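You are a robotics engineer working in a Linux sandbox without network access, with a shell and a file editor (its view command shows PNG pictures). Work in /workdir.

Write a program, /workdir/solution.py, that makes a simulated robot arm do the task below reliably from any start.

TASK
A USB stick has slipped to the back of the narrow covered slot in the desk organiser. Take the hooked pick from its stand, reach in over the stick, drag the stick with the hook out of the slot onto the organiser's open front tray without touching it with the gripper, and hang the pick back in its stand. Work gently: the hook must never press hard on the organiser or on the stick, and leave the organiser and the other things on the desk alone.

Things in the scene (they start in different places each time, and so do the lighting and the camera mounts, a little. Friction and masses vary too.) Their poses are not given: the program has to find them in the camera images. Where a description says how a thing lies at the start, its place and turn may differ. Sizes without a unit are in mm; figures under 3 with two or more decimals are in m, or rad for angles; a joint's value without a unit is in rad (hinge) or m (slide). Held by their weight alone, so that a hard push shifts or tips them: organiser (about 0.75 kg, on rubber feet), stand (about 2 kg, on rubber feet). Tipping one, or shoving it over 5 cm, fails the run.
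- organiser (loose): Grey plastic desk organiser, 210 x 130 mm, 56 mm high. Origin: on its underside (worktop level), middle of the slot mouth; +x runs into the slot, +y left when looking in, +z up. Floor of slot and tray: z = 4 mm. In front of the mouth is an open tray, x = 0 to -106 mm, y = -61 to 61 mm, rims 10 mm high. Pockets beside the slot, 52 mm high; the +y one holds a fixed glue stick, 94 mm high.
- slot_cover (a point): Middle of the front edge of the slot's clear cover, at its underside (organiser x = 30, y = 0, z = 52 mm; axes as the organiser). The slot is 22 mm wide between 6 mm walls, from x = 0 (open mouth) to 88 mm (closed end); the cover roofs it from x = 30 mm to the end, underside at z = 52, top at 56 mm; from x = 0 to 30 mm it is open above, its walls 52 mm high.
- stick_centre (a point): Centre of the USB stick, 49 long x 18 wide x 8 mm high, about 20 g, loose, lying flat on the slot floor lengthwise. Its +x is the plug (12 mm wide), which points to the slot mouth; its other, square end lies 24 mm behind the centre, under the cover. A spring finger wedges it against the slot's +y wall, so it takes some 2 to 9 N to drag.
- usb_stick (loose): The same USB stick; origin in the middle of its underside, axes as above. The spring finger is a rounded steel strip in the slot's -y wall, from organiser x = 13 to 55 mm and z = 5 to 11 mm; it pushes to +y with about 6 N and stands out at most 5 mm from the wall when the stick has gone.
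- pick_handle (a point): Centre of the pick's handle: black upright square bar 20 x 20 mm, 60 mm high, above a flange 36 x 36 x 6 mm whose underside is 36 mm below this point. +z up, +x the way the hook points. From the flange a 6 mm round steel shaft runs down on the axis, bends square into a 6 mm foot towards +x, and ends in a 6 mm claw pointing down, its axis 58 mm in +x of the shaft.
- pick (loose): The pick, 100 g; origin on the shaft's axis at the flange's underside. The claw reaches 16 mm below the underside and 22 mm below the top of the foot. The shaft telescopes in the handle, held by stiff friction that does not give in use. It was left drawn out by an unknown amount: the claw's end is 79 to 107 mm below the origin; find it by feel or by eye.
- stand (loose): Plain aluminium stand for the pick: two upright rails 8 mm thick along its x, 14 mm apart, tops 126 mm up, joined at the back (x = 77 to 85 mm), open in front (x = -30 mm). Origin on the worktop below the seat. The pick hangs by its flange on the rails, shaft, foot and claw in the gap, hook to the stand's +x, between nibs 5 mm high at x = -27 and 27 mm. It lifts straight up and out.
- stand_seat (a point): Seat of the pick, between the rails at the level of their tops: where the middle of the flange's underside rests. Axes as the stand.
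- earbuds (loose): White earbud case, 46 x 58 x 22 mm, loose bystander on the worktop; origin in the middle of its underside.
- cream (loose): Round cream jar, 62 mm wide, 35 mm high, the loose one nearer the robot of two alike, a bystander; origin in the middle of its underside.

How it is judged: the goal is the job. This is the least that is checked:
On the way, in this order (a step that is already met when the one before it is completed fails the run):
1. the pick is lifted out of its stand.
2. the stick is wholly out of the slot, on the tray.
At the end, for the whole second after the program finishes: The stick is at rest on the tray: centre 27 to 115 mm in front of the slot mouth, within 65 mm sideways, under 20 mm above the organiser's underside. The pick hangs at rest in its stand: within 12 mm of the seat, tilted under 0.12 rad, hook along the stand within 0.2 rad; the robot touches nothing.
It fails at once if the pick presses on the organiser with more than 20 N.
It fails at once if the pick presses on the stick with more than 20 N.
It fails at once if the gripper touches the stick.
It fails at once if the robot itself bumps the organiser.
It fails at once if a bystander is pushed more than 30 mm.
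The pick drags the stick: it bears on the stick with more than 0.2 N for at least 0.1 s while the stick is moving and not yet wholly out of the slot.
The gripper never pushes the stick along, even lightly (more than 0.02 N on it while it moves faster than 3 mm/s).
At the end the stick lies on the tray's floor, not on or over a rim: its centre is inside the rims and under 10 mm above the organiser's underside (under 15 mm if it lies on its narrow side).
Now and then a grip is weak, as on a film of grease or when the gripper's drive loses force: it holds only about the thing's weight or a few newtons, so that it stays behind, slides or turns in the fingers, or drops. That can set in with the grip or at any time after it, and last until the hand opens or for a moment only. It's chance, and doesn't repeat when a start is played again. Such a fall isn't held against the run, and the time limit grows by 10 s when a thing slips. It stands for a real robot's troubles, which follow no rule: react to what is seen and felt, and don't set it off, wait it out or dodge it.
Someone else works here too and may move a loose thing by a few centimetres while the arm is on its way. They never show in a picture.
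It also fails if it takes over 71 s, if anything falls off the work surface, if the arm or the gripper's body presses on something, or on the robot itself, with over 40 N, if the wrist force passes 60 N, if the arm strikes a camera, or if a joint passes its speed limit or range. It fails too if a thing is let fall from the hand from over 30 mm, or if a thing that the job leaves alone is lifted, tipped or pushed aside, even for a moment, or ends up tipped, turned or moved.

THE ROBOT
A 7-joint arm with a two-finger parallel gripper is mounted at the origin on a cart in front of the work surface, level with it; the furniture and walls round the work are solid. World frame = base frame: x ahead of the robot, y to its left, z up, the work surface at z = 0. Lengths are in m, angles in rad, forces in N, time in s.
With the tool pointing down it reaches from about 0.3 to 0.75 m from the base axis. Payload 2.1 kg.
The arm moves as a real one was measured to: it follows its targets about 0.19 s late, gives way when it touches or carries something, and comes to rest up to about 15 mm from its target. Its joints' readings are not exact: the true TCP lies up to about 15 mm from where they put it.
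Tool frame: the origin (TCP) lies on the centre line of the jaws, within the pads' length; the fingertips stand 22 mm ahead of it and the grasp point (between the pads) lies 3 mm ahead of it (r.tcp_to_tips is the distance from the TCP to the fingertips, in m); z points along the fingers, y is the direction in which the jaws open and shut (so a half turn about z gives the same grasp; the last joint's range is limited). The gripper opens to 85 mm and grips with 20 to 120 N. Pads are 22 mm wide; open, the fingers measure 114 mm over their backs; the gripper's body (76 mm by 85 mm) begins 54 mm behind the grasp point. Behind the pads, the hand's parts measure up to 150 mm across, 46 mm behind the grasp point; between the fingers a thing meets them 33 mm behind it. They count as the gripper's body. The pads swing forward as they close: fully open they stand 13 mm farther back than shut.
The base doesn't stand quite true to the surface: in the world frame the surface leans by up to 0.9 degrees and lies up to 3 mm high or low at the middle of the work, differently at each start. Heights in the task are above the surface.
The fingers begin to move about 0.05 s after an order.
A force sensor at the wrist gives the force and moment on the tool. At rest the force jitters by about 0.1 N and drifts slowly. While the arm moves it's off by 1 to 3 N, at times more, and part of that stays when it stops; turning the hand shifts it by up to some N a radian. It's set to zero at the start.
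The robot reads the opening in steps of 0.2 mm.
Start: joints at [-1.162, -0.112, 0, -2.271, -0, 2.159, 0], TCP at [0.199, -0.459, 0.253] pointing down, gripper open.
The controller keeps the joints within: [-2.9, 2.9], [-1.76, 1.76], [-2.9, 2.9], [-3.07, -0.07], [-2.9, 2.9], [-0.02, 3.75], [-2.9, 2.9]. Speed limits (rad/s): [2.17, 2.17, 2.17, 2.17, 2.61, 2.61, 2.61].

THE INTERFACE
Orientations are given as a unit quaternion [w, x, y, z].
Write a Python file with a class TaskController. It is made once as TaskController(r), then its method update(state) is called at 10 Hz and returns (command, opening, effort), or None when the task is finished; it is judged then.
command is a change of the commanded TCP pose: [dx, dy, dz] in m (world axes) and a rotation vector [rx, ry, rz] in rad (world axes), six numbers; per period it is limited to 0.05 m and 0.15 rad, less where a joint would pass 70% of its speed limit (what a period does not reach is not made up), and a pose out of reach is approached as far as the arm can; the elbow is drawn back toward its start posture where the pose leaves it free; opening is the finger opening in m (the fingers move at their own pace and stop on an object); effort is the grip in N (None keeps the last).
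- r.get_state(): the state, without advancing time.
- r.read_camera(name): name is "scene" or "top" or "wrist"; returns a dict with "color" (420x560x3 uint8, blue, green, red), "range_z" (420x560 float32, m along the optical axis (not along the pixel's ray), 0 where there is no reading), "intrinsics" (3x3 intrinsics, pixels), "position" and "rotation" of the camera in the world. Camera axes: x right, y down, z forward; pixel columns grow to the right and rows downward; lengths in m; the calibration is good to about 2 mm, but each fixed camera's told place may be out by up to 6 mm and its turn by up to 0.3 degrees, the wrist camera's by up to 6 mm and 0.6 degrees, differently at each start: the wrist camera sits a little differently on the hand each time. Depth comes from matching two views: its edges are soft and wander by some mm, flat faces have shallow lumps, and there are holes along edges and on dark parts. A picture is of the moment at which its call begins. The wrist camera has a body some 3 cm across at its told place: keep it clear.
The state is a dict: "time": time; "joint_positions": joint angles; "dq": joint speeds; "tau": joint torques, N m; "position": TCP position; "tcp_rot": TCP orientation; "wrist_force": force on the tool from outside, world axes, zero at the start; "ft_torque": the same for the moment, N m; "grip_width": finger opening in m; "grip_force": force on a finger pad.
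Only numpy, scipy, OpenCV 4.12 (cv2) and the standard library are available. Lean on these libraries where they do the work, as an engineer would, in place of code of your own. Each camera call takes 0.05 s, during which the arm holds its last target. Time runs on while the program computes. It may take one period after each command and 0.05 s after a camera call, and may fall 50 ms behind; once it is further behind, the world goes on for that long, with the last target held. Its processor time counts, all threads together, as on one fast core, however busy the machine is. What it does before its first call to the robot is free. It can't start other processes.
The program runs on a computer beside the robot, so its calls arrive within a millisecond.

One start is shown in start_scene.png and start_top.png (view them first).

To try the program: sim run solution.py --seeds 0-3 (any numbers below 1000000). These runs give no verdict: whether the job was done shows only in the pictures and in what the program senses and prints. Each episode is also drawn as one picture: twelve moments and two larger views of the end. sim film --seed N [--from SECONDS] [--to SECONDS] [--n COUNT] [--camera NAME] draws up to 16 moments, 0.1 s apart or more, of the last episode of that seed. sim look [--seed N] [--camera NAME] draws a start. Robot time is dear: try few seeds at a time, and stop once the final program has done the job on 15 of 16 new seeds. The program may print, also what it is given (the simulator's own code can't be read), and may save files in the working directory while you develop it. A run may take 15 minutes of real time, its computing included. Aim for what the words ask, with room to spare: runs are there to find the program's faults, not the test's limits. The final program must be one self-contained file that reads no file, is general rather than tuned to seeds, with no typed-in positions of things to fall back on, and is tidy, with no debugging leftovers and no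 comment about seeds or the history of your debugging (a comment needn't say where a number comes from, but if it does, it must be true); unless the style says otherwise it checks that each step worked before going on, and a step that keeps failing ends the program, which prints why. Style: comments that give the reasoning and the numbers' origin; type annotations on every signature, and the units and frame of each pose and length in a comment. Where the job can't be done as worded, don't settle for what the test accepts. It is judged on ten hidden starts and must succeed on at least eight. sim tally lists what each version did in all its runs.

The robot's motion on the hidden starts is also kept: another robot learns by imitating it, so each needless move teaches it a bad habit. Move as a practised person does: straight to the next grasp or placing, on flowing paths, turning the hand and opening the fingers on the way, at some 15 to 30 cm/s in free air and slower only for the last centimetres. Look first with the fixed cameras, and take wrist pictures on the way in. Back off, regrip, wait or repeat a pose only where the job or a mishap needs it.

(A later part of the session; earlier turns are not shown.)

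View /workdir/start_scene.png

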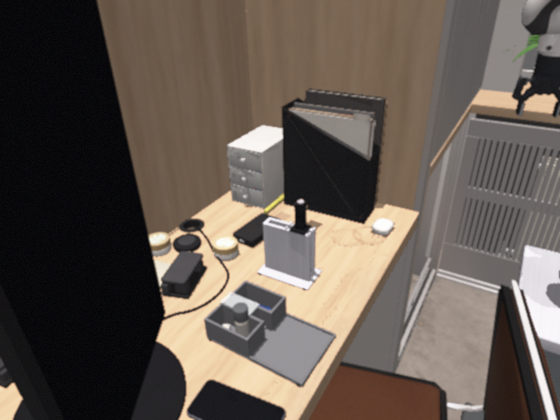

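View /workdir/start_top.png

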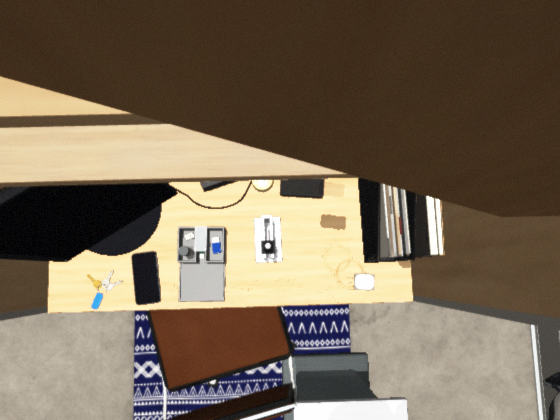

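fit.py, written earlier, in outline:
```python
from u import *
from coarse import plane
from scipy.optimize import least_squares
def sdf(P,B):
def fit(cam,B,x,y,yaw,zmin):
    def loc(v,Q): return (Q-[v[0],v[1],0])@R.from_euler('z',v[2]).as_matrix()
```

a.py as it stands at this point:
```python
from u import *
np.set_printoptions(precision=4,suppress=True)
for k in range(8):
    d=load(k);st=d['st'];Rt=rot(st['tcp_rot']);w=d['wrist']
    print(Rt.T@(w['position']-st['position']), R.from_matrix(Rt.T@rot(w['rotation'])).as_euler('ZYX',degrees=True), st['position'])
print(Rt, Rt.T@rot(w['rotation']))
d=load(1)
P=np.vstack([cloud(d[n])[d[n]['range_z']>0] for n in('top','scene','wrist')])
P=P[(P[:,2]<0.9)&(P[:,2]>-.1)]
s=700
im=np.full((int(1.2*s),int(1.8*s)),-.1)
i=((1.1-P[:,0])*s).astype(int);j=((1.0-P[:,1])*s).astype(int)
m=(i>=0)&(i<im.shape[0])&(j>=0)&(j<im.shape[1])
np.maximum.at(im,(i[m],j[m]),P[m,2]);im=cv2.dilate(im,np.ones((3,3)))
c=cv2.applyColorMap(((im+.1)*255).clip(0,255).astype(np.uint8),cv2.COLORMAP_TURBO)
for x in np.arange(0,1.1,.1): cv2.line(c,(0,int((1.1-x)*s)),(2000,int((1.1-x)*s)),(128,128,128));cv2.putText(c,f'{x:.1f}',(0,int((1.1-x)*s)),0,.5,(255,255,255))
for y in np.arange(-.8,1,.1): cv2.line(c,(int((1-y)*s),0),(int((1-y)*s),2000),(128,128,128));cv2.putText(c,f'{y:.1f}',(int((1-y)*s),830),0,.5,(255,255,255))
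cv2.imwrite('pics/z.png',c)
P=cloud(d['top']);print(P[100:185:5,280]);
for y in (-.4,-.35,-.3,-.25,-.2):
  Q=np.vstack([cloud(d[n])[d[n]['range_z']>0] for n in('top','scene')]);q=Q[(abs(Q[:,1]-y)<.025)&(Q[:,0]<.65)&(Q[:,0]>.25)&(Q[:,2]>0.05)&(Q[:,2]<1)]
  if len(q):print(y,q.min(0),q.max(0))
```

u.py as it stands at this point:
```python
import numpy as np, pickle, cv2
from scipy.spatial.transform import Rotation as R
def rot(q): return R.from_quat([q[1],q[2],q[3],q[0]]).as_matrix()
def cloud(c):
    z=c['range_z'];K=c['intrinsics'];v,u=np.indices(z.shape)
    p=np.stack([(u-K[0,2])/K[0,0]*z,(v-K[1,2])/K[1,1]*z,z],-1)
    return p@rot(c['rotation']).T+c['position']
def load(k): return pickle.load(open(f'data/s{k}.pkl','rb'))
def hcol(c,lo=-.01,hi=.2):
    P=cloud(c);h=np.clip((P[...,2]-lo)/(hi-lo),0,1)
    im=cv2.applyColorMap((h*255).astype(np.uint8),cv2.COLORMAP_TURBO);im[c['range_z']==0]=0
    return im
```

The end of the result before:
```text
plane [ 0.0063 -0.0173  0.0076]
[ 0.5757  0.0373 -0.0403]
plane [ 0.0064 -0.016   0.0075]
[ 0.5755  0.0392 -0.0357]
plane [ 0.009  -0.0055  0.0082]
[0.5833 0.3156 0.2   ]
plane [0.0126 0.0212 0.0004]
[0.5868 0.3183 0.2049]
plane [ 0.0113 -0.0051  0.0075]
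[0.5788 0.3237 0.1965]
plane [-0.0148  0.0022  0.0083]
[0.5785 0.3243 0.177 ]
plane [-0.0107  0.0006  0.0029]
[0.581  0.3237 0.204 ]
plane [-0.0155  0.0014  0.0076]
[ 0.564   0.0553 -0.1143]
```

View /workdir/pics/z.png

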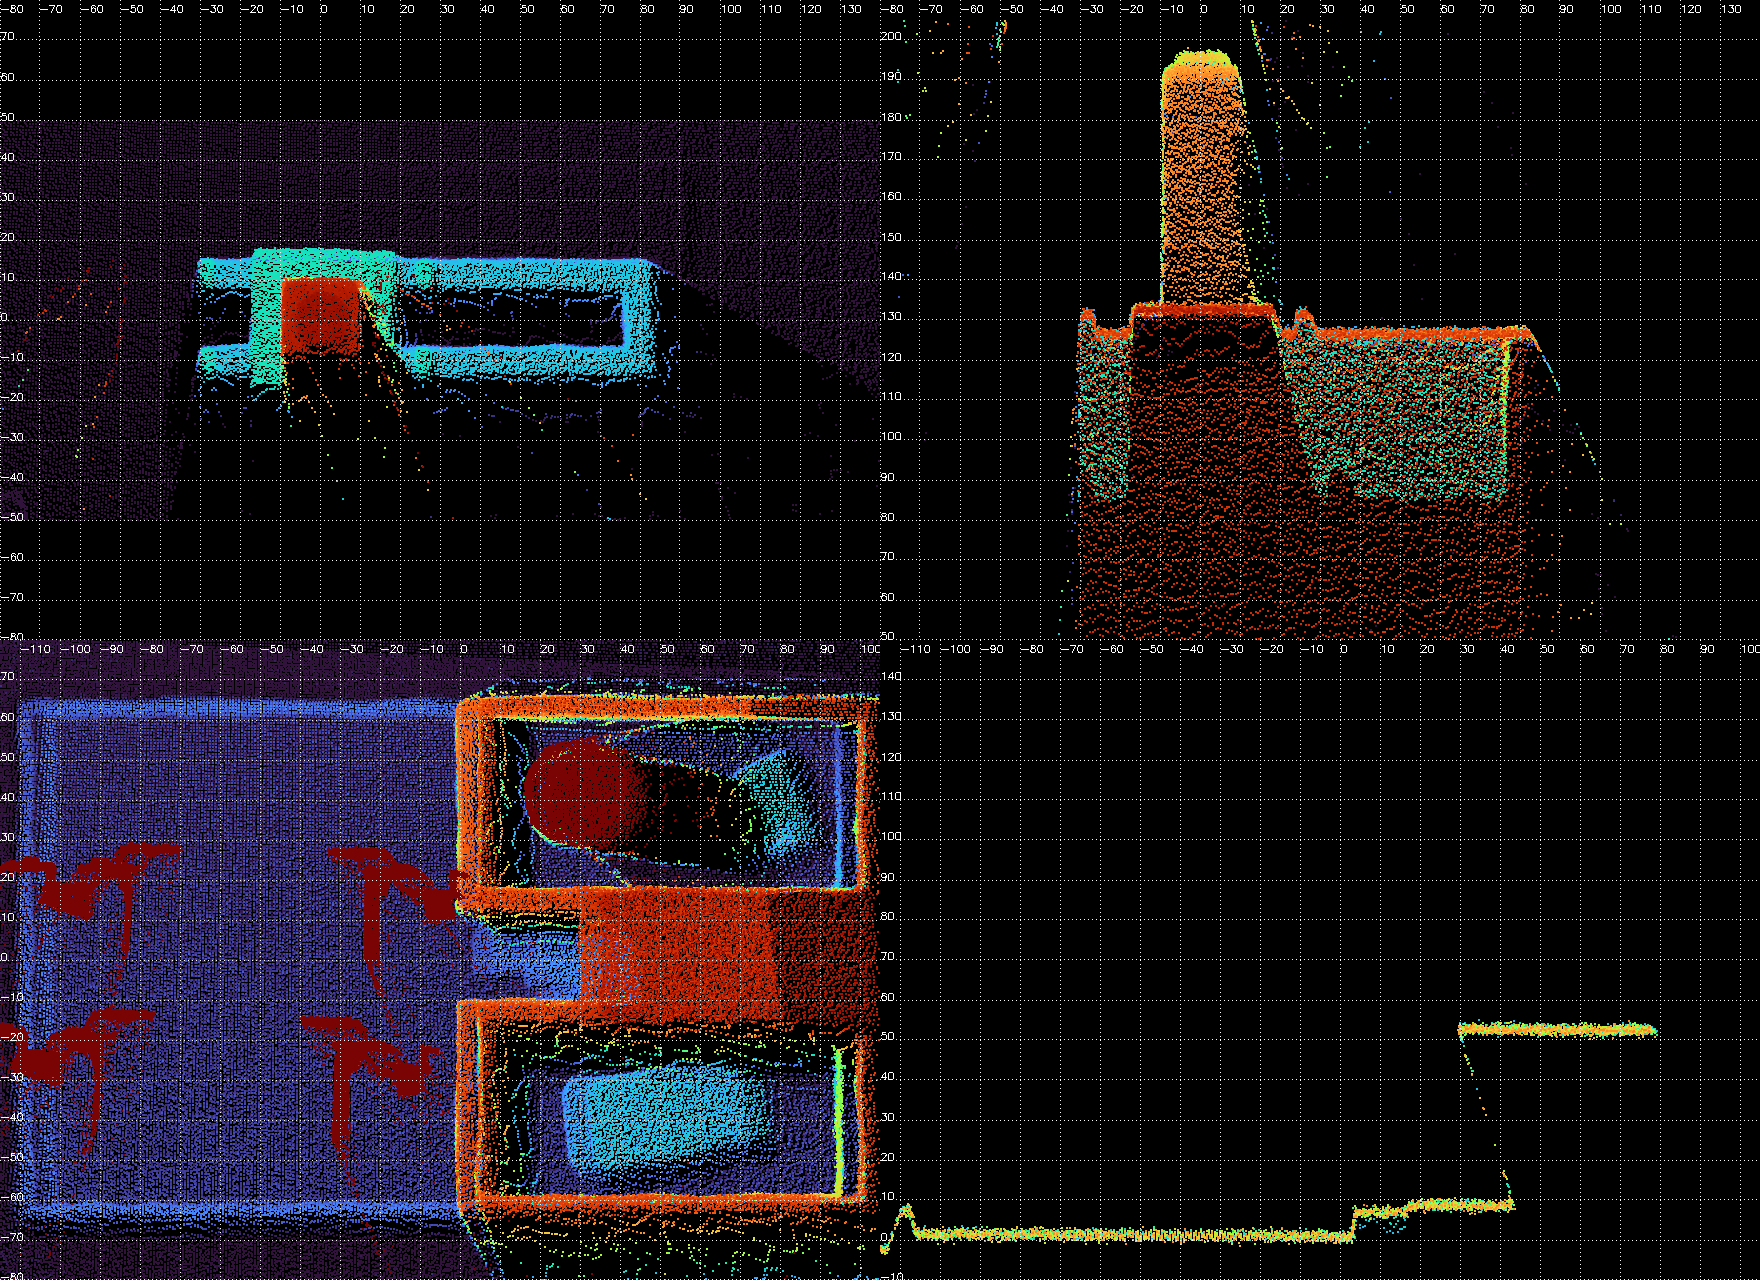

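```bash
cd /workdir; cat > a.py <<'E'
from fit import *
log,pics=pickle.load(open('data/e0.pkl','rb'))
rows=[]
for d in (pics[0],load(3),load(0)):
    st=d['st'];L=(cloud(d['wrist'])[d['wrist']['range_z']>0]-st['position'])@rot(st['tcp_rot']);L=L[(L[:,2]<.04)]
    rows.append(np.hstack([ortho(L*[-1,1,1],1,2,0,(-.08,.08),(-.05,.04),(-.02,.03),5000),ortho(L[L[:,2]>-.01],1,0,2,(-.08,.08),(-.045,.045),(-.02,.03),5000)]))
cv2.imwrite('pics/z.png',np.vstack(rows))
t=np.array([s['time'] for s,_,_ in log]);P=np.array([s['position'] for s,_,_ in log]);C=np.array([p for _,p,_ in log])
tt=np.c_[t[1:]-.1,t[1:]].ravel();CC=np.stack([np.vstack([P[:1],C[:-2]]),C[:-1]],1).reshape(-1,3)
for lag in (.15,.18,.2,.22,.25):
  out=[]
  for w in (0.01,.1,.15,.2):
    pr=np.mean([np.stack([np.interp(t-lag+o,tt,CC[:,k]) for k in range(3)],1) for o in np.linspace(-w,w,7)],0);out.append((P-pr).std(0)*1000)
  print(lag,np.round(out,1).tolist())
E
python3 a.py
```

View /workdir/pics/z.png

```text
0.15 [[5.1, 4.8, 3.3], [5.0, 4.8, 3.3], [5.0, 4.8, 3.3], [5.0, 4.9, 3.4]]
0.18 [[4.5, 2.9, 2.3], [4.4, 2.9, 2.3], [4.4, 3.0, 2.4], [4.4, 3.1, 2.5]]
0.2 [[4.3, 2.3, 1.7], [4.2, 2.3, 1.8], [4.2, 2.4, 1.9], [4.2, 2.5, 2.1]]
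0.22 [[4.2, 2.7, 1.4], [4.2, 2.7, 1.5], [4.2, 2.7, 1.6], [4.1, 2.8, 1.9]]
0.25 [[4.5, 4.4, 1.6], [4.5, 4.4, 1.7], [4.5, 4.4, 1.8], [4.4, 4.5, 2.0]]
```

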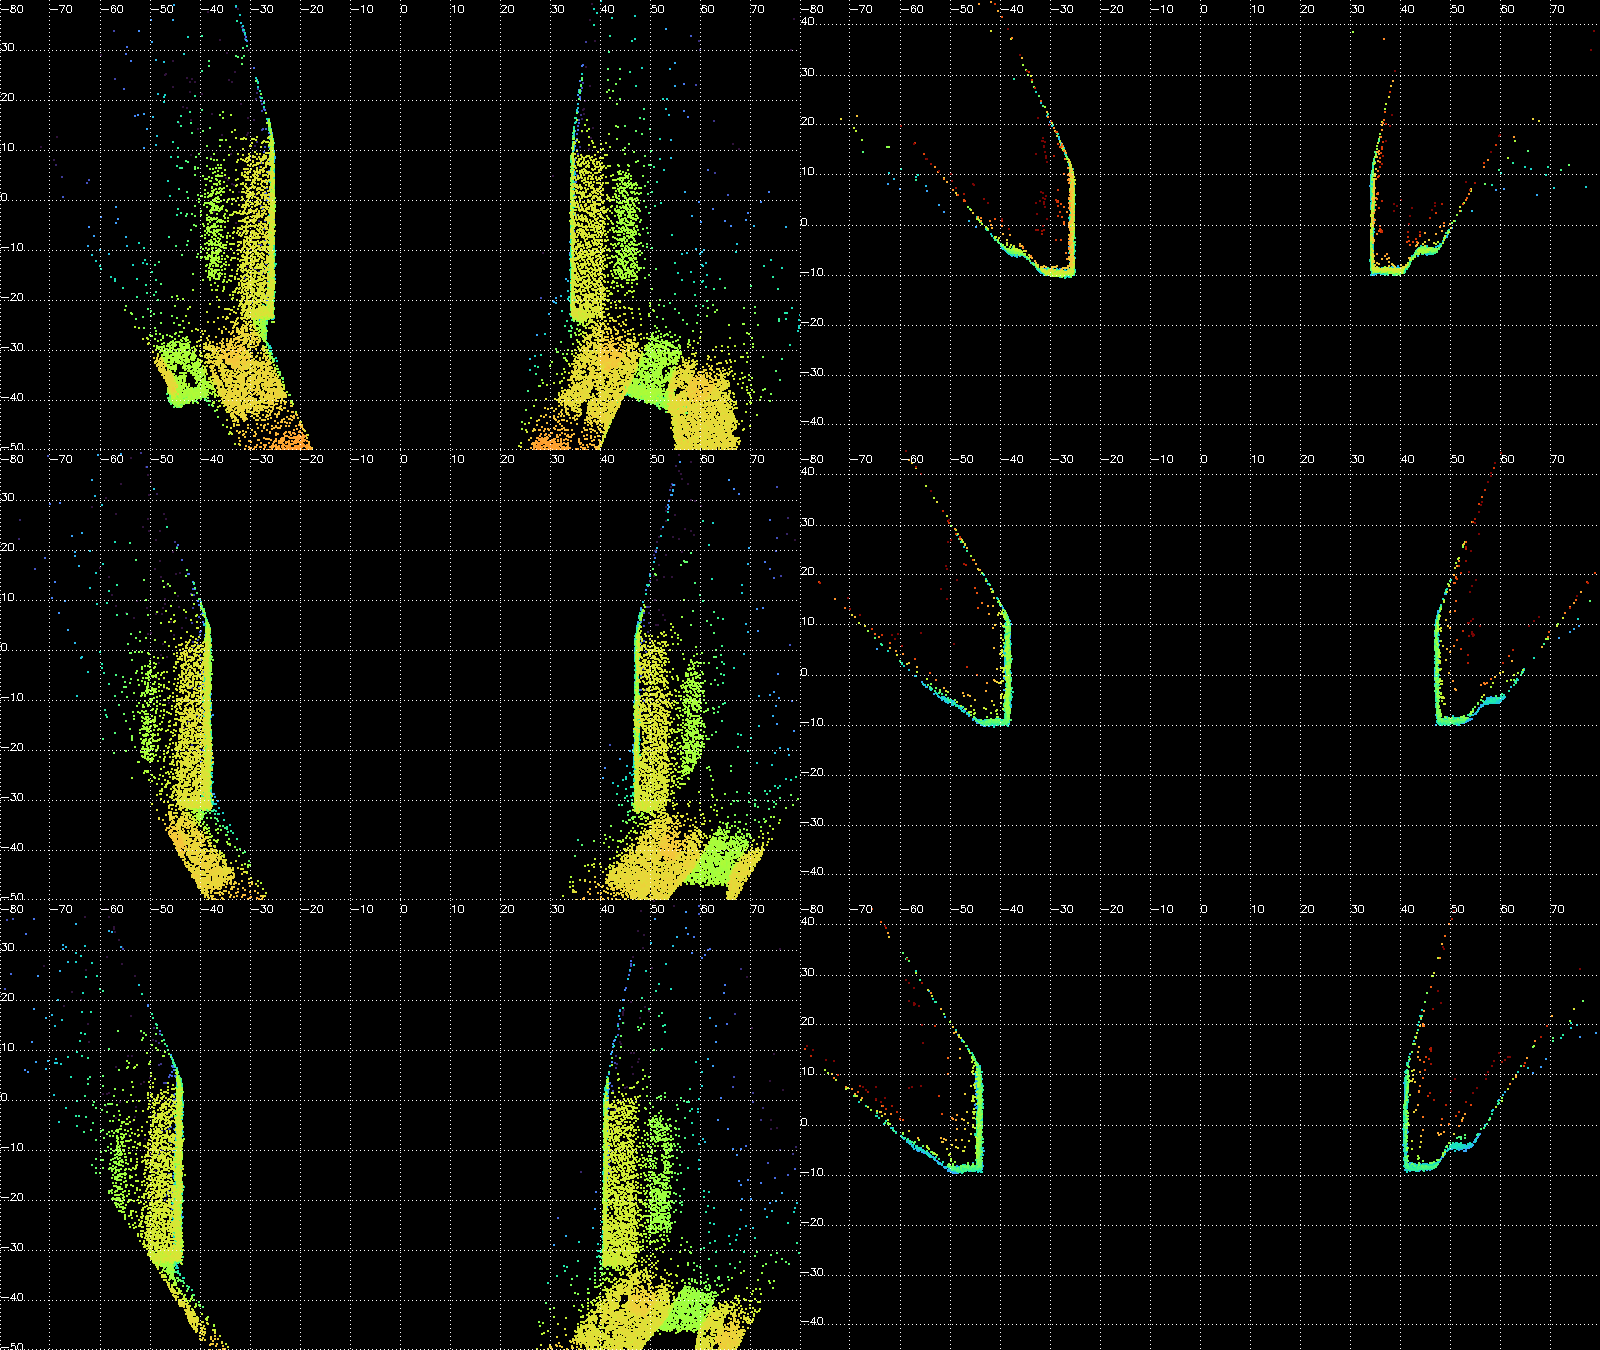

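```bash
cd /workdir; cat > solution.py <<'E'
"""Drag a USB stick out of a covered slot with a hooked pick, and hang the pick back."""
from __future__ import annotations

from typing import Any, Callable, Generator, NamedTuple

import cv2
import numpy as np
from scipy.interpolate import BSpline
from scipy.spatial.transform import Rotation

Array = np.ndarray
Command = tuple[Array, float, float]
Steps = Generator[Command, None, Any]
MM = 0.001

FLOOR = 4 * MM
SLOT_END = 88 * MM
STICK_LENGTH = 49 * MM
RAIL_TOP = 126 * MM
REACH = 58 * MM
HOOK_HEIGHT = 22 * MM
LONGEST, SHORTEST = 107 * MM, 79 * MM

ORGANISER_BOXES = MM * np.array([
    (0, 100, 11, 17, 4, 52), (0, 100, -17, -11, 4, 52),
    (0, 100, 61, 65, 0, 52), (0, 100, -65, -61, 0, 52),
    (0, 4, 17, 61, 4, 52), (0, 4, -61, -17, 4, 52),
    (96, 100, 17, 61, 4, 52), (96, 100, -61, -17, 4, 52),
    (30, 100, -17, 17, 52, 56),
    (-106, 0, -61, 61, 0, 4)])
STAND_BOXES = MM * np.array([
    (-30, 85, 7, 15, 10, 126), (-30, 85, -15, -7, 10, 126), (77, 85, -7, 7, 10, 126)])
HANDLE_BOXES = MM * np.array([(-18, 18, -18, 18, 0, 6), (-10, 10, -10, 10, 6, 66)])

LAG = 0.21
ACCELERATION = 0.6
FAST, NEAR, SLOW, CREEP = 0.28, 0.12, 0.06, 0.02
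OPEN = 0.06
EFFORT = 80.0
GRIP_HEIGHT = 48 * MM
PASS_HEIGHT = 21 * MM


class Failure(Exception):
    pass


def pose(position: Any, rotation: Rotation = Rotation.identity()) -> Array:
    result = np.eye(4)
    result[:3, :3], result[:3, 3] = rotation.as_matrix(), position
    return result


def shift(x: float = 0.0, y: float = 0.0, z: float = 0.0) -> Array:
    result = np.eye(4)
    result[:3, 3] = x, y, z
    return result


def turn_of(frame: Array) -> Rotation:
    return Rotation.from_matrix(frame[:3, :3])


def from_wxyz(quaternion: Array) -> Rotation:
    return Rotation.from_quat(np.roll(quaternion, -1))


def into(frame: Array, points: Array) -> Array:
    return (points - frame[:3, 3]) @ frame[:3, :3]


def within(points: Array, low: Any, high: Any) -> Array:
    return points[((points > low) & (points < high)).all(axis=1)]


inv = np.linalg.inv
TOOL_IN_PICK = pose((0, 0, GRIP_HEIGHT), Rotation.from_euler("xz", (np.pi, -np.pi / 2)))
DOWN = turn_of(TOOL_IN_PICK)


def to_vector(frame: Array) -> Array:
    return np.r_[frame[:3, 3], (turn_of(frame) * DOWN.inv()).as_rotvec()]


def from_vector(vector: Array) -> Array:
    return pose(vector[:3], Rotation.from_rotvec(vector[3:6]) * DOWN)


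class Picture:
    def __init__(self, reading: dict[str, Any], stride: int, mount_error: Array) -> None:
        self.depth, self.intrinsics = reading["range_z"], reading["intrinsics"]
        self.eye = pose(reading["position"] - mount_error, from_wxyz(reading["rotation"]))
        depth = self.depth[::stride, ::stride]
        rows, columns = np.nonzero(depth)
        pixels = np.c_[columns * stride, rows * stride, np.ones(len(rows))] * depth[rows, columns, None]
        self.points = pixels @ (self.eye[:3, :3] @ inv(self.intrinsics)).T + self.eye[:3, 3]

    def check(self, frame: Array, marks: Array) -> tuple[float, float]:
        seen = into(inv(frame) @ self.eye, marks)
        column, row = np.rint(seen @ self.intrinsics[:2].T / seen[:, 2:]).astype(int).T
        inside = (row >= 0) & (row < self.depth.shape[0]) & (column >= 0) & (column < self.depth.shape[1])
        depth = self.depth[row[inside], column[inside]]
        beyond = (depth - seen[inside, 2])[depth > 0]
        return np.sum(abs(beyond) < 4 * MM) / len(marks), np.sum(beyond > 6 * MM) / len(marks)


def top_marks(boxes: Array) -> Array:
    grids = [np.mgrid[x0 + 2 * MM:x1 - MM:4 * MM, y0 + 2 * MM:y1 - MM:4 * MM, top:top:1j]
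             for x0, x1, y0, y1, _, top in boxes]
    return np.vstack([grid.reshape(3, -1).T for grid in grids])


def thin(points: Array, count: int) -> Array:
    return points[np.linspace(0, len(points) - 1, count).astype(int)] if len(points) > count else points


def fit(boxes: Array, frame: Array, points: Array, eye: Array, gates: tuple[float, ...]) -> Array:
    viewpoint = into(frame, eye[:3, 3])
    faces = []
    for box in boxes.reshape(-1, 3, 2):
        for axis in range(3):
            if not box[axis, 0] < viewpoint[axis] < box[axis, 1]:
                face = box.copy()
                face[axis] = np.clip(viewpoint[axis], *box[axis])
                faces.append(face)
    low, high = np.array(faces, np.float32).transpose(2, 1, 0)[..., None]
    for gate in gates:
        local = into(frame, points)
        columns = np.ascontiguousarray(local.T, np.float32)[:, None]
        offsets = columns - np.minimum(np.maximum(columns, low), high)
        offsets = offsets[:, (offsets ** 2).sum(axis=0).argmin(axis=0), np.arange(len(local))].T
        distance = np.linalg.norm(offsets, axis=1) + 1e-9
        normals = offsets / distance[:, None]
        weight = np.clip(1 - (distance / gate) ** 2, 0, 1) ** 2
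        jacobian = np.c_[normals, np.cross(local, normals)]
        damping = np.diag([1, 1, 1, 0.002, 0.002, 0.002])
        step = np.linalg.solve(jacobian.T * weight @ jacobian + damping, jacobian.T @ (weight * distance))
        frame = frame @ pose(step[:3], Rotation.from_rotvec(step[3:]))
    return frame


def desk_plane(points: Array) -> Array:
    points = thin(points[abs(points[:, 2]) < 0.03], 3000)
    plane, design = np.zeros(3), np.c_[points[:, :2], np.ones(len(points))]
    for band in (20 * MM, 8 * MM, 4 * MM, 2.5 * MM):
        near = abs(design @ plane - points[:, 2]) < band
        plane = np.linalg.lstsq(design[near], points[near, 2], rcond=None)[0]
    return plane


class Thing:
    CELL = 3 * MM
    DESK = MM * np.array([(-200, 200, -200, 200, -1, 0)])

    def __init__(self, name: str, boxes: Array, band: tuple[float, float]) -> None:
        self.name, self.boxes, self.band = name, boxes, band
        tall = boxes[boxes[:, 5] > band[0]]
        self.marks = top_marks(tall)
        self.frame = np.eye(4)
        self.seen_at = -np.inf
        self.templates = {yaw: self.template(tall, yaw) for yaw in np.radians(np.arange(-45, 46, 5))}

    def template(self, boxes: Array, yaw: float) -> tuple[Array, Array]:
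        grid = np.mgrid[-44:45, -44:45, 0:1].reshape(3, -1).T * self.CELL
        x, y, _ = Rotation.from_euler("z", -yaw).apply(grid).T[..., None]
        outside = np.maximum.reduce([boxes[:, 0] - x, x - boxes[:, 1], boxes[:, 2] - y, y - boxes[:, 3]])
        outside = outside.min(axis=1).reshape(89, 89)
        solid, clear = outside < MM, (outside > 5 * MM) & (outside < 14 * MM)
        return np.float32(solid / solid.sum()), np.float32(clear / clear.sum())

    def search(self, points: Array, centre: Array, radius: float, yaw: float, spread: float) -> tuple[Array, float]:
        half = int(radius / self.CELL) + 44
        cells = np.rint((points[:, :2] - centre[:2]) / self.CELL).astype(int) + half
        keep = ((cells >= 0) & (cells <= 2 * half)).all(axis=1)
        points, cells = points[keep], cells[keep]
        plane = desk_plane(points)
        height = points[:, 2] - points[:, :2] @ plane[:2] - plane[2]
        raised, low = np.zeros((2, 2 * half + 1, 2 * half + 1), np.float32)
        raised[tuple(cells[(height > self.band[0]) & (height < self.band[1])].T)] = 1
        low[tuple(cells[height < self.band[0]].T)] = 1
        evidence = raised - low * (1 - raised)
        found = []
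        for angle, (solid, clear) in self.templates.items():
            if abs(angle - yaw) <= spread:
                scores = (cv2.matchTemplate(evidence, solid, cv2.TM_CCORR)
                          - cv2.matchTemplate(raised, clear, cv2.TM_CCORR))
                _, score, _, (column, row) = cv2.minMaxLoc(scores)
                found.append((score, row, column, angle))
        score, row, column, angle = max(found)
        x, y = centre[:2] + (np.array([row, column]) + 44 - half) * self.CELL
        lean = Rotation.from_rotvec([plane[1], -plane[0], 0])
        return pose((x, y, plane @ (x, y, 1)), lean * Rotation.from_euler("z", angle)), score

    def refine(self, picture: Picture, frame: Array) -> Array | None:
        local = into(frame, picture.points)
        corners = self.boxes.reshape(-1, 3, 2)
        low, high = corners[..., 0].min(axis=0), corners[..., 1].max(axis=0)
        body = ((local > low - 8 * MM) & (local < high + 8 * MM)).all(axis=1) & (local[:, 2] > 15 * MM)
        ground = (abs(local) < (0.13, 0.13, 8 * MM)).all(axis=1)
        if body.sum() < 300:
            return None
        points = np.vstack([thin(picture.points[body], 1200), thin(picture.points[ground], 500)])
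        gates = (7 * MM, 6 * MM, 5 * MM, 4 * MM, 3 * MM, 3 * MM, 2 * MM, 2 * MM)
        frame = fit(np.vstack([self.boxes, self.DESK]), frame, points, picture.eye, gates)
        there, missing = picture.check(frame, self.marks)
        self.quality = there, missing
        return frame if there > 0.3 and missing < 0.2 * there else None

    def track(self, picture: Picture, time: float) -> None:
        frame = self.refine(picture, self.frame)
        if frame is None:
            yaw = np.arctan2(self.frame[1, 0], self.frame[0, 0])
            guess, score = self.search(picture.points, self.frame[:3, 3], 0.07, yaw, 0.36)
            frame = self.refine(picture, guess) if score > 0.3 else None
        if frame is not None:
            self.frame, self.seen_at = frame, time


class Pick:
    def __init__(self) -> None:
        self.in_tool = inv(TOOL_IN_PICK)
        self.lengths: list[float] = []

    @property
    def length(self) -> float:
        return float(np.median(self.lengths)) if self.lengths else LONGEST

    @property
    def claw_in_tool(self) -> Array:
        return self.in_tool @ shift(REACH, 0, -self.length)

    def track(self, picture: Picture, tool: Array, in_the_open: bool) -> bool:
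        frame = tool @ self.in_tool
        local = into(frame, picture.points)
        handle = (abs(local - (0, 0, 30 * MM)) < (24 * MM, 26 * MM, 38 * MM)).all(axis=1)
        points = thin(picture.points[handle], 700)
        boxes = HANDLE_BOXES
        foot_top = HOOK_HEIGHT - self.length
        if self.lengths:
            boxes = np.vstack([boxes, (0, REACH + 2.5 * MM, -2 * MM, 2 * MM, foot_top - 4 * MM, foot_top)])
            foot = (abs(local - (38 * MM, 0, foot_top)) < (30 * MM, 8 * MM, 6 * MM)).all(axis=1)
            points = np.vstack([points, picture.points[foot]])
        frame = fit(boxes, frame, points, picture.eye, (6 * MM, 4 * MM, 3 * MM, 2 * MM, 2 * MM))
        self.in_tool = inv(tool) @ frame
        if in_the_open:
            foot = within(into(frame, picture.points), (24 * MM, -6 * MM, HOOK_HEIGHT - LONGEST - 6 * MM),
                          (52 * MM, 6 * MM, HOOK_HEIGHT - SHORTEST + 4 * MM))
            if len(foot) > 50:
                self.lengths.append(HOOK_HEIGHT - np.percentile(foot[:, 2], 75))
        return True


class Way(NamedTuple):
    tool: Array
    speed: float


class TaskController:
    def __init__(self, r: Any) -> None:
        self.robot = r
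        self.organiser = Thing("organiser", ORGANISER_BOXES, (25 * MM, 70 * MM))
        self.stand = Thing("stand", STAND_BOXES, (100 * MM, 200 * MM))
        self.pick = Pick()
        self.opening = OPEN
        self.mount_error = np.zeros(3)
        self.force_zero = np.zeros(3)
        self.plug_tips: list[float] = []
        self.job = self.run()

    def update(self, state: dict[str, Any]) -> Command | None:
        self.sense(state)
        try:
            return next(self.job, None)
        except Failure as failure:
            print(f"Giving up: {failure}")
            return None

    def sense(self, state: dict[str, Any]) -> None:
        self.state, self.time = state, state["time"]
        self.tool = pose(state["position"], from_wxyz(state["tcp_rot"]))
        self.force = state["wrist_force"] - self.force_zero

    def look(self) -> Picture:
        return Picture(self.robot.read_camera("wrist"), 2, self.tool[:3, :3] @ self.mount_error)

    def claw_in(self, thing: Thing) -> Array:
        return inv(thing.frame) @ self.tool @ self.pick.claw_in_tool

    def claw_at(self, thing: Thing, x: float, y: float, z: float) -> Array:
        return thing.frame @ shift(x, y, z) @ inv(self.pick.claw_in_tool)

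    def command(self, target: Array, speed: float = 0.0, adapt: bool = True) -> Command:
        times, sent = np.array(self.sent_times), np.array(self.sent)
        expected = np.array([np.interp(self.time - LAG, times, channel) for channel in sent.T])
        if adapt:
            self.sag += (to_vector(self.tool) - expected - self.sag) * 0.35 / (1 + speed / 0.15)
        self.target = target
        before, after = from_vector(sent[-1]), from_vector(target - self.sag)
        move, turn = after[:3, 3] - before[:3, 3], (turn_of(after) * turn_of(before).inv()).as_rotvec()
        now = self.robot.get_state()["time"]
        self.sent_times = self.sent_times[-10:] + [now, now + 0.1]
        self.sent = self.sent[-10:] + [sent[-1], target - self.sag]
        return np.r_[move, turn], self.opening, EFFORT

    def halt(self) -> None:
        self.target = to_vector(self.tool)

    def travel(self, route: Callable[[], list[Way]], watch: Callable[[], Any],
               gate: tuple[int, Callable[[], bool]] | None = None, adapt: bool = True, settle: float = 0.3) -> Steps:
        start, progress, speed, offset, curve = self.target, 0.0, 0.0, np.zeros(6), None
        arrived = waiting = np.inf
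        while self.time < arrived + settle:
            event = watch()
            if event:
                return event
            ways = route()
            controls = np.array([np.r_[start, ways[0].speed]] + [np.r_[to_vector(w.tool), w.speed] for w in ways])
            degree = min(2, len(ways))
            end = len(controls) - degree
            old, curve = curve, BSpline(np.clip(np.arange(-degree, len(controls) + 1.0), 0, end), controls, degree)
            if old is not None:
                offset = 0.55 * (offset + (old(progress) - curve(progress))[:6])
            if gate and gate[1]() and progress > gate[0] - 1:
                gate = None
            ahead = np.linspace(progress, gate[0] if gate else end, 200)
            samples = curve(ahead)
            strides = np.diff(samples[:, :6], axis=0) * (1, 1, 1, 0.2, 0.2, 0.2)
            distance = np.r_[0, np.cumsum(np.linalg.norm(strides, axis=1))]
            limits = np.r_[samples[:-1, 6], 0]
            period = float(np.clip(self.robot.get_state()["time"] - self.sent_times[-2], 0.1, 0.15))
            braking = ACCELERATION * period / 2
            allowed = np.sqrt(limits ** 2 + 2 * ACCELERATION * distance + braking ** 2).min() - braking
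            speed = min(speed + ACCELERATION * period, max(allowed, CREEP), limits[0])
            if speed * period < distance[-1]:
                progress = np.interp(speed * period, distance, ahead)
            else:
                progress, speed = ahead[-1], 0.0
                if gate:
                    waiting = min(waiting, self.time)
                    if self.time > waiting + 3:
                        return "not lined up"
                else:
                    arrived = min(arrived, self.time)
            yield self.command(curve(progress)[:6] + offset, speed, adapt)
        return None

    def survey(self) -> None:
        top = Picture(self.robot.read_camera("top"), 1, np.zeros(3))
        for thing in (self.stand, self.organiser):
            thing.frame, score = thing.search(top.points, np.array([0.55, 0.2]), 0.3, 0.0, 1.0)
            print(thing.name, score)
        points = into(self.tool, self.look().points)
        half = self.state["grip_width"] / 2
        pads = [within(points * (1, side, 1), (-0.02, half - 0.009, -0.02), (0.02, half + 0.014, -0.003)) for side in (1, -1)]
        inner = [np.percentile(pad[:, 1], 15) for pad in pads]
        near = np.percentile(np.vstack(pads)[:, 0], 15)
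        self.mount_error = np.array([near + 11 * MM, (inner[0] - inner[1]) / 2, 0])
        print('mount', self.mount_error)

    def seat(self, height: float = 0.0) -> Array:
        return self.stand.frame @ shift(z=RAIL_TOP + height)

    def run(self) -> Steps:
        self.target = to_vector(self.tool)
        self.sent_times, self.sent, self.sag = [self.time - 0.1, self.time], [self.target] * 2, np.zeros(6)
        self.survey()

        def watch_stand() -> None:
            if np.linalg.norm((self.tool - self.stand.frame)[:2, 3]) < 0.22:
                self.stand.track(self.look(), self.time)

        def over(height: float) -> Array:
            return self.seat(height) @ TOOL_IN_PICK

        def lined_up() -> bool:
            return (self.time - self.stand.seen_at < 0.4
                    and np.linalg.norm(into(self.seat(), self.tool[:3, 3])[:2]) < 10 * MM)

        def via(x: float, y: float) -> Array:
            return pose((x, y, 0.29), turn_of(over(0)))
        print((yield from self.travel(lambda: [Way(via(0.27, -0.2), FAST), Way(via(0.36, 0.03), FAST), Way(over(0.12), FAST),
                                        Way(over(0.02), NEAR), Way(over(0), SLOW)], watch_stand, (3, lined_up), settle=0.4)))
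        self.opening = 0.0
        for _ in range(7):
            yield self.command(self.target, adapt=False)
        self.pick.in_tool = inv(self.tool) @ self.seat()

        def watch_carry() -> None:
            picture = self.look()
            raised = into(self.seat(), self.tool[:3, 3])
            self.pick.track(picture, self.tool, raised[2] > GRIP_HEIGHT + 0.1)
            if np.linalg.norm((self.tool - self.organiser.frame)[:2, 3]) < 0.2:
                self.organiser.track(picture, self.time)
        org = self.organiser
        start = from_vector(self.target)
        up = self.stand.frame[:3, 2]

        def slot_ready() -> bool:
            _, y, z = self.claw_in(org)[:3, 3]
            return self.time - org.seen_at < 0.4 and abs(y - MM) < 4 * MM and abs(z - PASS_HEIGHT) < 7 * MM
        print((yield from self.travel(lambda: [
            Way(shift(*up * (self.pick.length - 0.02)) @ start, 0.18), Way(shift(*up * (self.pick.length + 0.035)) @ start, FAST),
            Way(self.claw_at(org, -0.05, MM, 0.15), FAST), Way(self.claw_at(org, -0.05, MM, PASS_HEIGHT), NEAR),
            Way(self.claw_at(org, 0.02, MM, PASS_HEIGHT), NEAR), Way(self.claw_at(org, 0.078, MM, PASS_HEIGHT), SLOW)], watch_carry, (4, slot_ready))))
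        self.force_zero = self.state["wrist_force"]
        self.force = np.zeros(3)
        print((yield from self.travel(lambda: [Way(self.claw_at(org, 0.078, 2 * MM, FLOOR - 6 * MM), CREEP)], lambda: self.force[2] > 1.5, adapt=False)), self.claw_in(org)[:3, 3])
        self.halt()
        z = self.claw_in(org)[2, 3] + 1.5 * MM
        print((yield from self.travel(lambda: [Way(self.claw_at(org, 0.07, 2 * MM, z), SLOW), Way(self.claw_at(org, -0.03, 2 * MM, z), SLOW)], watch_carry)))

        def watch_return() -> None:
            picture = self.look()
            self.pick.track(picture, self.tool, False)
            if np.linalg.norm((self.tool - self.stand.frame)[:2, 3]) < 0.15:
                self.stand.track(picture, self.time)

        def stand_ready() -> bool:
            claw = self.claw_in(self.stand)
            return self.time - self.stand.seen_at < 0.4 and abs(claw[1, 3]) < 3 * MM
        std = self.stand
        print((yield from self.travel(lambda: [
            Way(self.claw_at(org, -0.025, 2 * MM, 0.04), NEAR), Way(self.claw_at(org, -0.025, 2 * MM, 0.17), FAST),
            Way(self.claw_at(std, REACH, 0, 0.17), NEAR), Way(self.claw_at(std, REACH, 0, 0.11), NEAR),
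            Way(self.claw_at(std, REACH, 0, RAIL_TOP - self.pick.length + 0.004), NEAR)], watch_return, (3, stand_ready))))
        self.force_zero = self.state["wrist_force"]
        self.force = np.zeros(3)
        print((yield from self.travel(lambda: [Way(self.claw_at(std, REACH, 0, RAIL_TOP - self.pick.length - 0.006), CREEP)], lambda: self.force[2] > 1.5, adapt=False)))
        self.halt()
        self.opening = OPEN
        for _ in range(4):
            yield self.command(self.target, adapt=False)
        yield from self.travel(lambda: [Way(over(0.07), 0.2)], watch_stand)
E
cat > dev.py <<'E'
import pickle, time, os, sys, numpy as np
import solution as S
class Rob:
    def __init__(s,r): s.r=r; s.pics=[]; s.tcp_to_tips=r.tcp_to_tips
    def get_state(s): return s.r.get_state()
    def read_camera(s,n):
        t=s.r.get_state(); c=s.r.read_camera(n); s.pics.append((n,t,c)); return c
class TaskController(S.TaskController):
    def __init__(s,r):
        s.rob=Rob(r); super().__init__(s.rob); s.log=[]
    def update(s,st):
        t=time.process_time(); c=super().update(st)
        s.log.append(dict(st=st,cpu=time.process_time()-t,target=s.target.copy(),sag=s.sag.copy(),org=s.organiser.frame,std=s.stand.frame,in_tool=s.pick.in_tool,L=s.pick.length,
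            oq=getattr(s.organiser,'quality',(0,0)),sq=getattr(s.stand,'quality',(0,0)),oseen=s.organiser.seen_at,sseen=s.stand.seen_at,me=s.mount_error))
        if c is None:
            p=s.log[0]['org'][:2,3]; name='data/r_%03d_%03d.pkl'%(p[0]*1000,p[1]*1000); print(name)
            pickle.dump((s.log,s.rob.pics),open(name,'wb'))
        return c
E
cat > mk.sh <<'E'
python3 - <<'P'
s=open('solution.py').read().replace('class TaskController','class Base')
d=open('dev.py').read().replace('import solution as S','').replace('S.TaskController','Base').replace('S.','')
open('d.py','w').write(s+'\n'+d)
P
E
cat > t1.py <<'E'
import solution as S, time
from u import *
np.set_printoptions(precision=4,suppress=True,linewidth=200)
for k in range(8):
    d=load(k)
    class Rb:
        def read_camera(s,n): return d[n]
    c=S.TaskController(Rb());c.sense(d['st']);t=time.process_time();c.survey();print(c.stand.frame[:3,3],c.organiser.frame[:3,3],time.process_time()-t)
E
OMP_NUM_THREADS=1 python3 t1.py
```

```text
stand 0.6042600274085999
organiser 0.7679539322853088
mount [ 0.0025 -0.0016  0.    ]
[0.544  0.41   0.0072] [0.595  0.071  0.0039] 0.5998744970000001
stand 0.5159624218940735
organiser 0.7517672777175903
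mount [-0.0012  0.0002  0.    ]
[0.586  0.023  0.0023] [0.562  0.32   0.0028] 0.16319970899999992
stand 0.6097533702850342
organiser 0.687049925327301
mount [ 0.0038 -0.0003  0.    ]
[0.574  0.413  0.0076] [0.589  0.113  0.0038] 0.17241460099999983
stand 0.5638877153396606
organiser 0.7023487687110901
mount [0.0017 0.0044 0.    ]
[ 0.565   0.053  -0.0014] [0.577  0.329  0.0008] 0.2048952690000001
stand 0.6105080842971802
organiser 0.6996830105781555
mount [-0.0022  0.0004  0.    ]
[0.55   0.347  0.0028] [0.544  0.179  0.0028] 0.276255919
stand 0.4868999123573303
organiser 0.795078456401825
mount [-0.0048 -0.001   0.    ]
[ 0.565   0.059  -0.0094] [ 0.55    0.377  -0.0043] 0.5575791760000004
stand 0.6346969604492188
organiser 0.6849257349967957
mount [-0.0007  0.0021  0.    ]
[ 0.568  0.071 -0.001] [0.619  0.299  0.0034] 0.26270012099999995
stand 0.5836065411567688
organiser 0.6357241272926331
mount [-0.0006 -0.0014  0.    ]
[0.535  0.365  0.0053] [0.556  0.116  0.0048] 0.7716163329999999
```

```bash
cd /workdir; sh mk.sh; sim run d.py --seeds 1-1; cat > rep.py <<'E'
import sys,glob,os
from u import *
import solution as S
np.set_printoptions(precision=1,suppress=True,linewidth=250,floatmode='fixed',sign=' ')
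f=sys.argv[1] if len(sys.argv)>1 and sys.argv[1]!='-' else max(glob.glob('data/r_*'),key=os.path.getmtime)
a,b=(float(sys.argv[2]),float(sys.argv[3])) if len(sys.argv)>2 else (0,99)
log,pics=pickle.load(open(f,'rb'))
v=lambda T:np.r_[T[:3,3]*1000,np.degrees(S.turn_of(T).as_rotvec())]
F=lambda a,p=1:' '.join(f'{x:.{p}f}' for x in a)
for l in log:
    st=l['st'];t=st['time']
    if not a<=t<=b: continue
    T=S.pose(st['position'],S.from_wxyz(st['tcp_rot']));claw=T@l['in_tool']@S.shift(.058,0,-l['L'])
    o=np.linalg.norm((T-l['org'])[:2,3])<np.linalg.norm((T-l['std'])[:2,3]);k='org' if o else 'std'
    print(f"{t:.2f} c{l['cpu']*1000:.0f} {k} claw",F(v(S.inv(l[k])@claw)),'| obj',F(v(l[k])[[0,1,2,5]]),F(l['oq' if o else 'sq'],2),'| pick',F(v(S.TOOL_IN_PICK@l['in_tool'])),f"L{l['L']*1000:.1f} F",F(st['wrist_force']),f"g{st['grip_width']*1000:.1f} {st['grip_force']:.0f}")
E
python3 rep.py
```

```text
seed 1: stopped at 23.47 s: the program stopped with an error, or used up its computing time (23.47 s, 1.22 s of it while the program computed)
  peaks (forces smoothed over 0.04 s; joint_speed as a share of its limit): {'wrist_N': 2.85, 'joint_speed': 0.44}
  printed:
    Traceback (most recent call last):
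      File "/workdir/d.py", line 451, in update
        pickle.dump((s.log,s.rob.pics),open(name,'wb'))
        ~~~~~~~~~~~^^^^^^^^^^^^^^^^^^^^^^^^^^^^^^^^^^^^
    OSError: [Errno 27] File too large
    stand 0.636651873588562
    organiser 0.6129881143569946
    mount [0.00172621 0.00437166 0.        ]
    None
    None
    True [ 0.07365957 -0.00371166  0.00274754]
    None
    None
    True
    data/r_577_323.pkl
seed 1 drawn, picture: /workdir/pics/film_10_1.png
1 run
Traceback (most recent call last):
  File "/workdir/rep.py", line 7, in <module>
    log,pics=pickle.load(open(f,'rb'))
             ~~~~~~~~~~~^^^^^^^^^^^^^^
_pickle.UnpicklingError: pickle data was truncated
```

View /workdir/pics/film_10_1.png

```bash
cd /workdir; ls -la data; df -h . | tail -1
```

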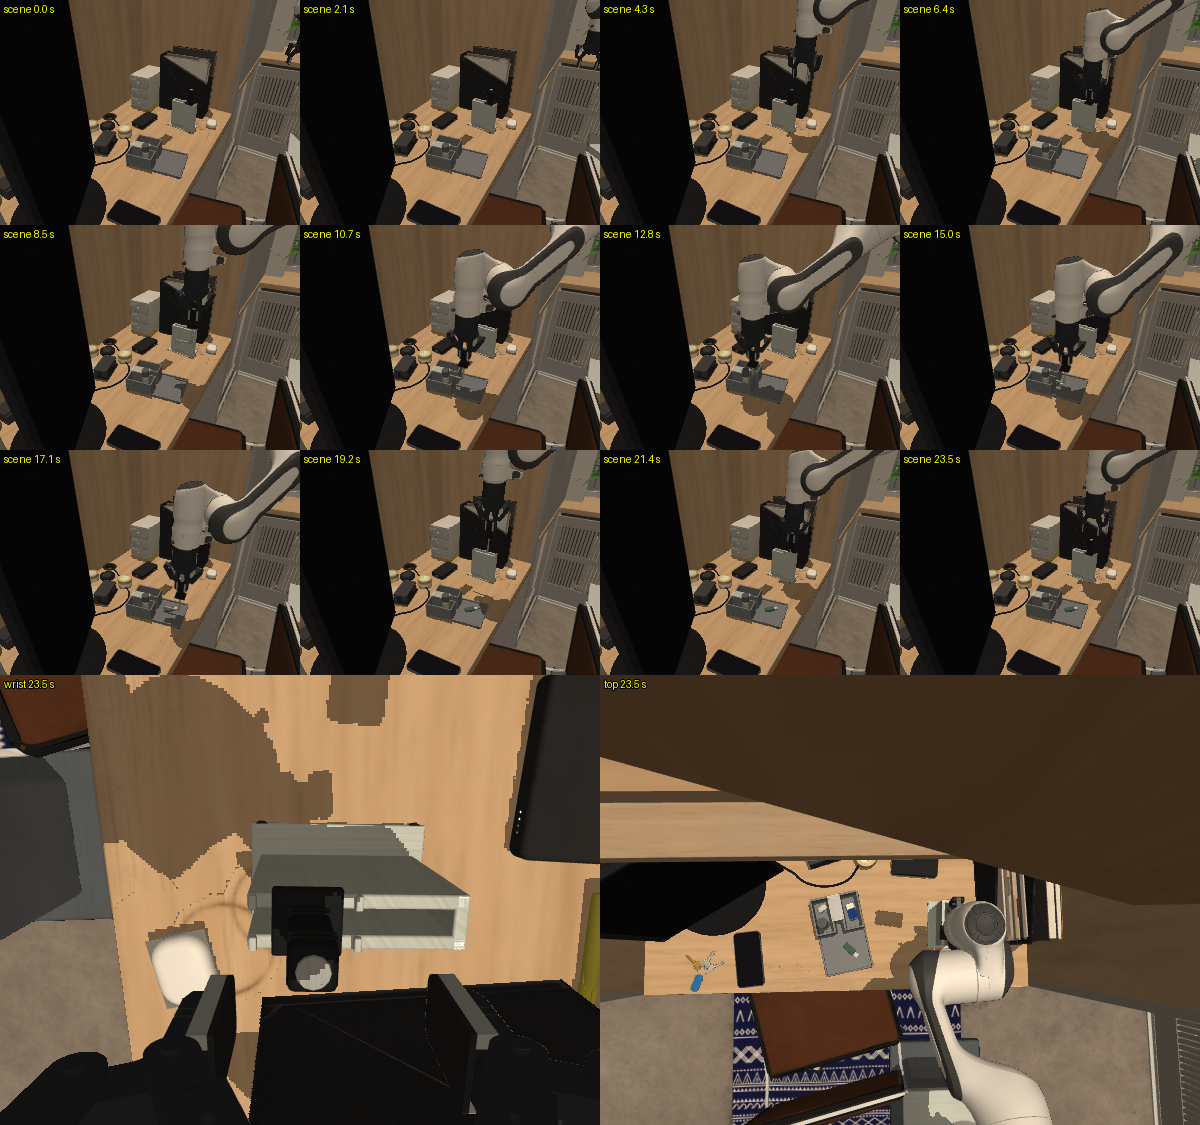

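```text
total 141268
drwxr-xr-x 2 agent agent     4096 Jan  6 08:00 .
drwxr-xr-x 4 agent agent     4096 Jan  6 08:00 ..
-rw-r--r-- 1 agent agent 24814618 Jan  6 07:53 e0.pkl
-rw-r--r-- 1 agent agent 67108864 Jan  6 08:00 r_577_323.pkl
-rw-r--r-- 1 agent agent  6587803 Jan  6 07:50 s0.pkl
-rw-r--r-- 1 agent agent  6587803 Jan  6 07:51 s1.pkl
-rw-r--r-- 1 agent agent  6587803 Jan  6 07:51 s2.pkl
-rw-r--r-- 1 agent agent  6587803 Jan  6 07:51 s3.pkl
-rw-r--r-- 1 agent agent  6587803 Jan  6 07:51 s4.pkl
-rw-r--r-- 1 agent agent  6587803 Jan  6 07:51 s5.pkl
-rw-r--r-- 1 agent agent  6587803 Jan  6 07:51 s6.pkl
-rw-r--r-- 1 agent agent  6587803 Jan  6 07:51 s7.pkl
/dev/vda        252G  2.0G   80G   3% /
```

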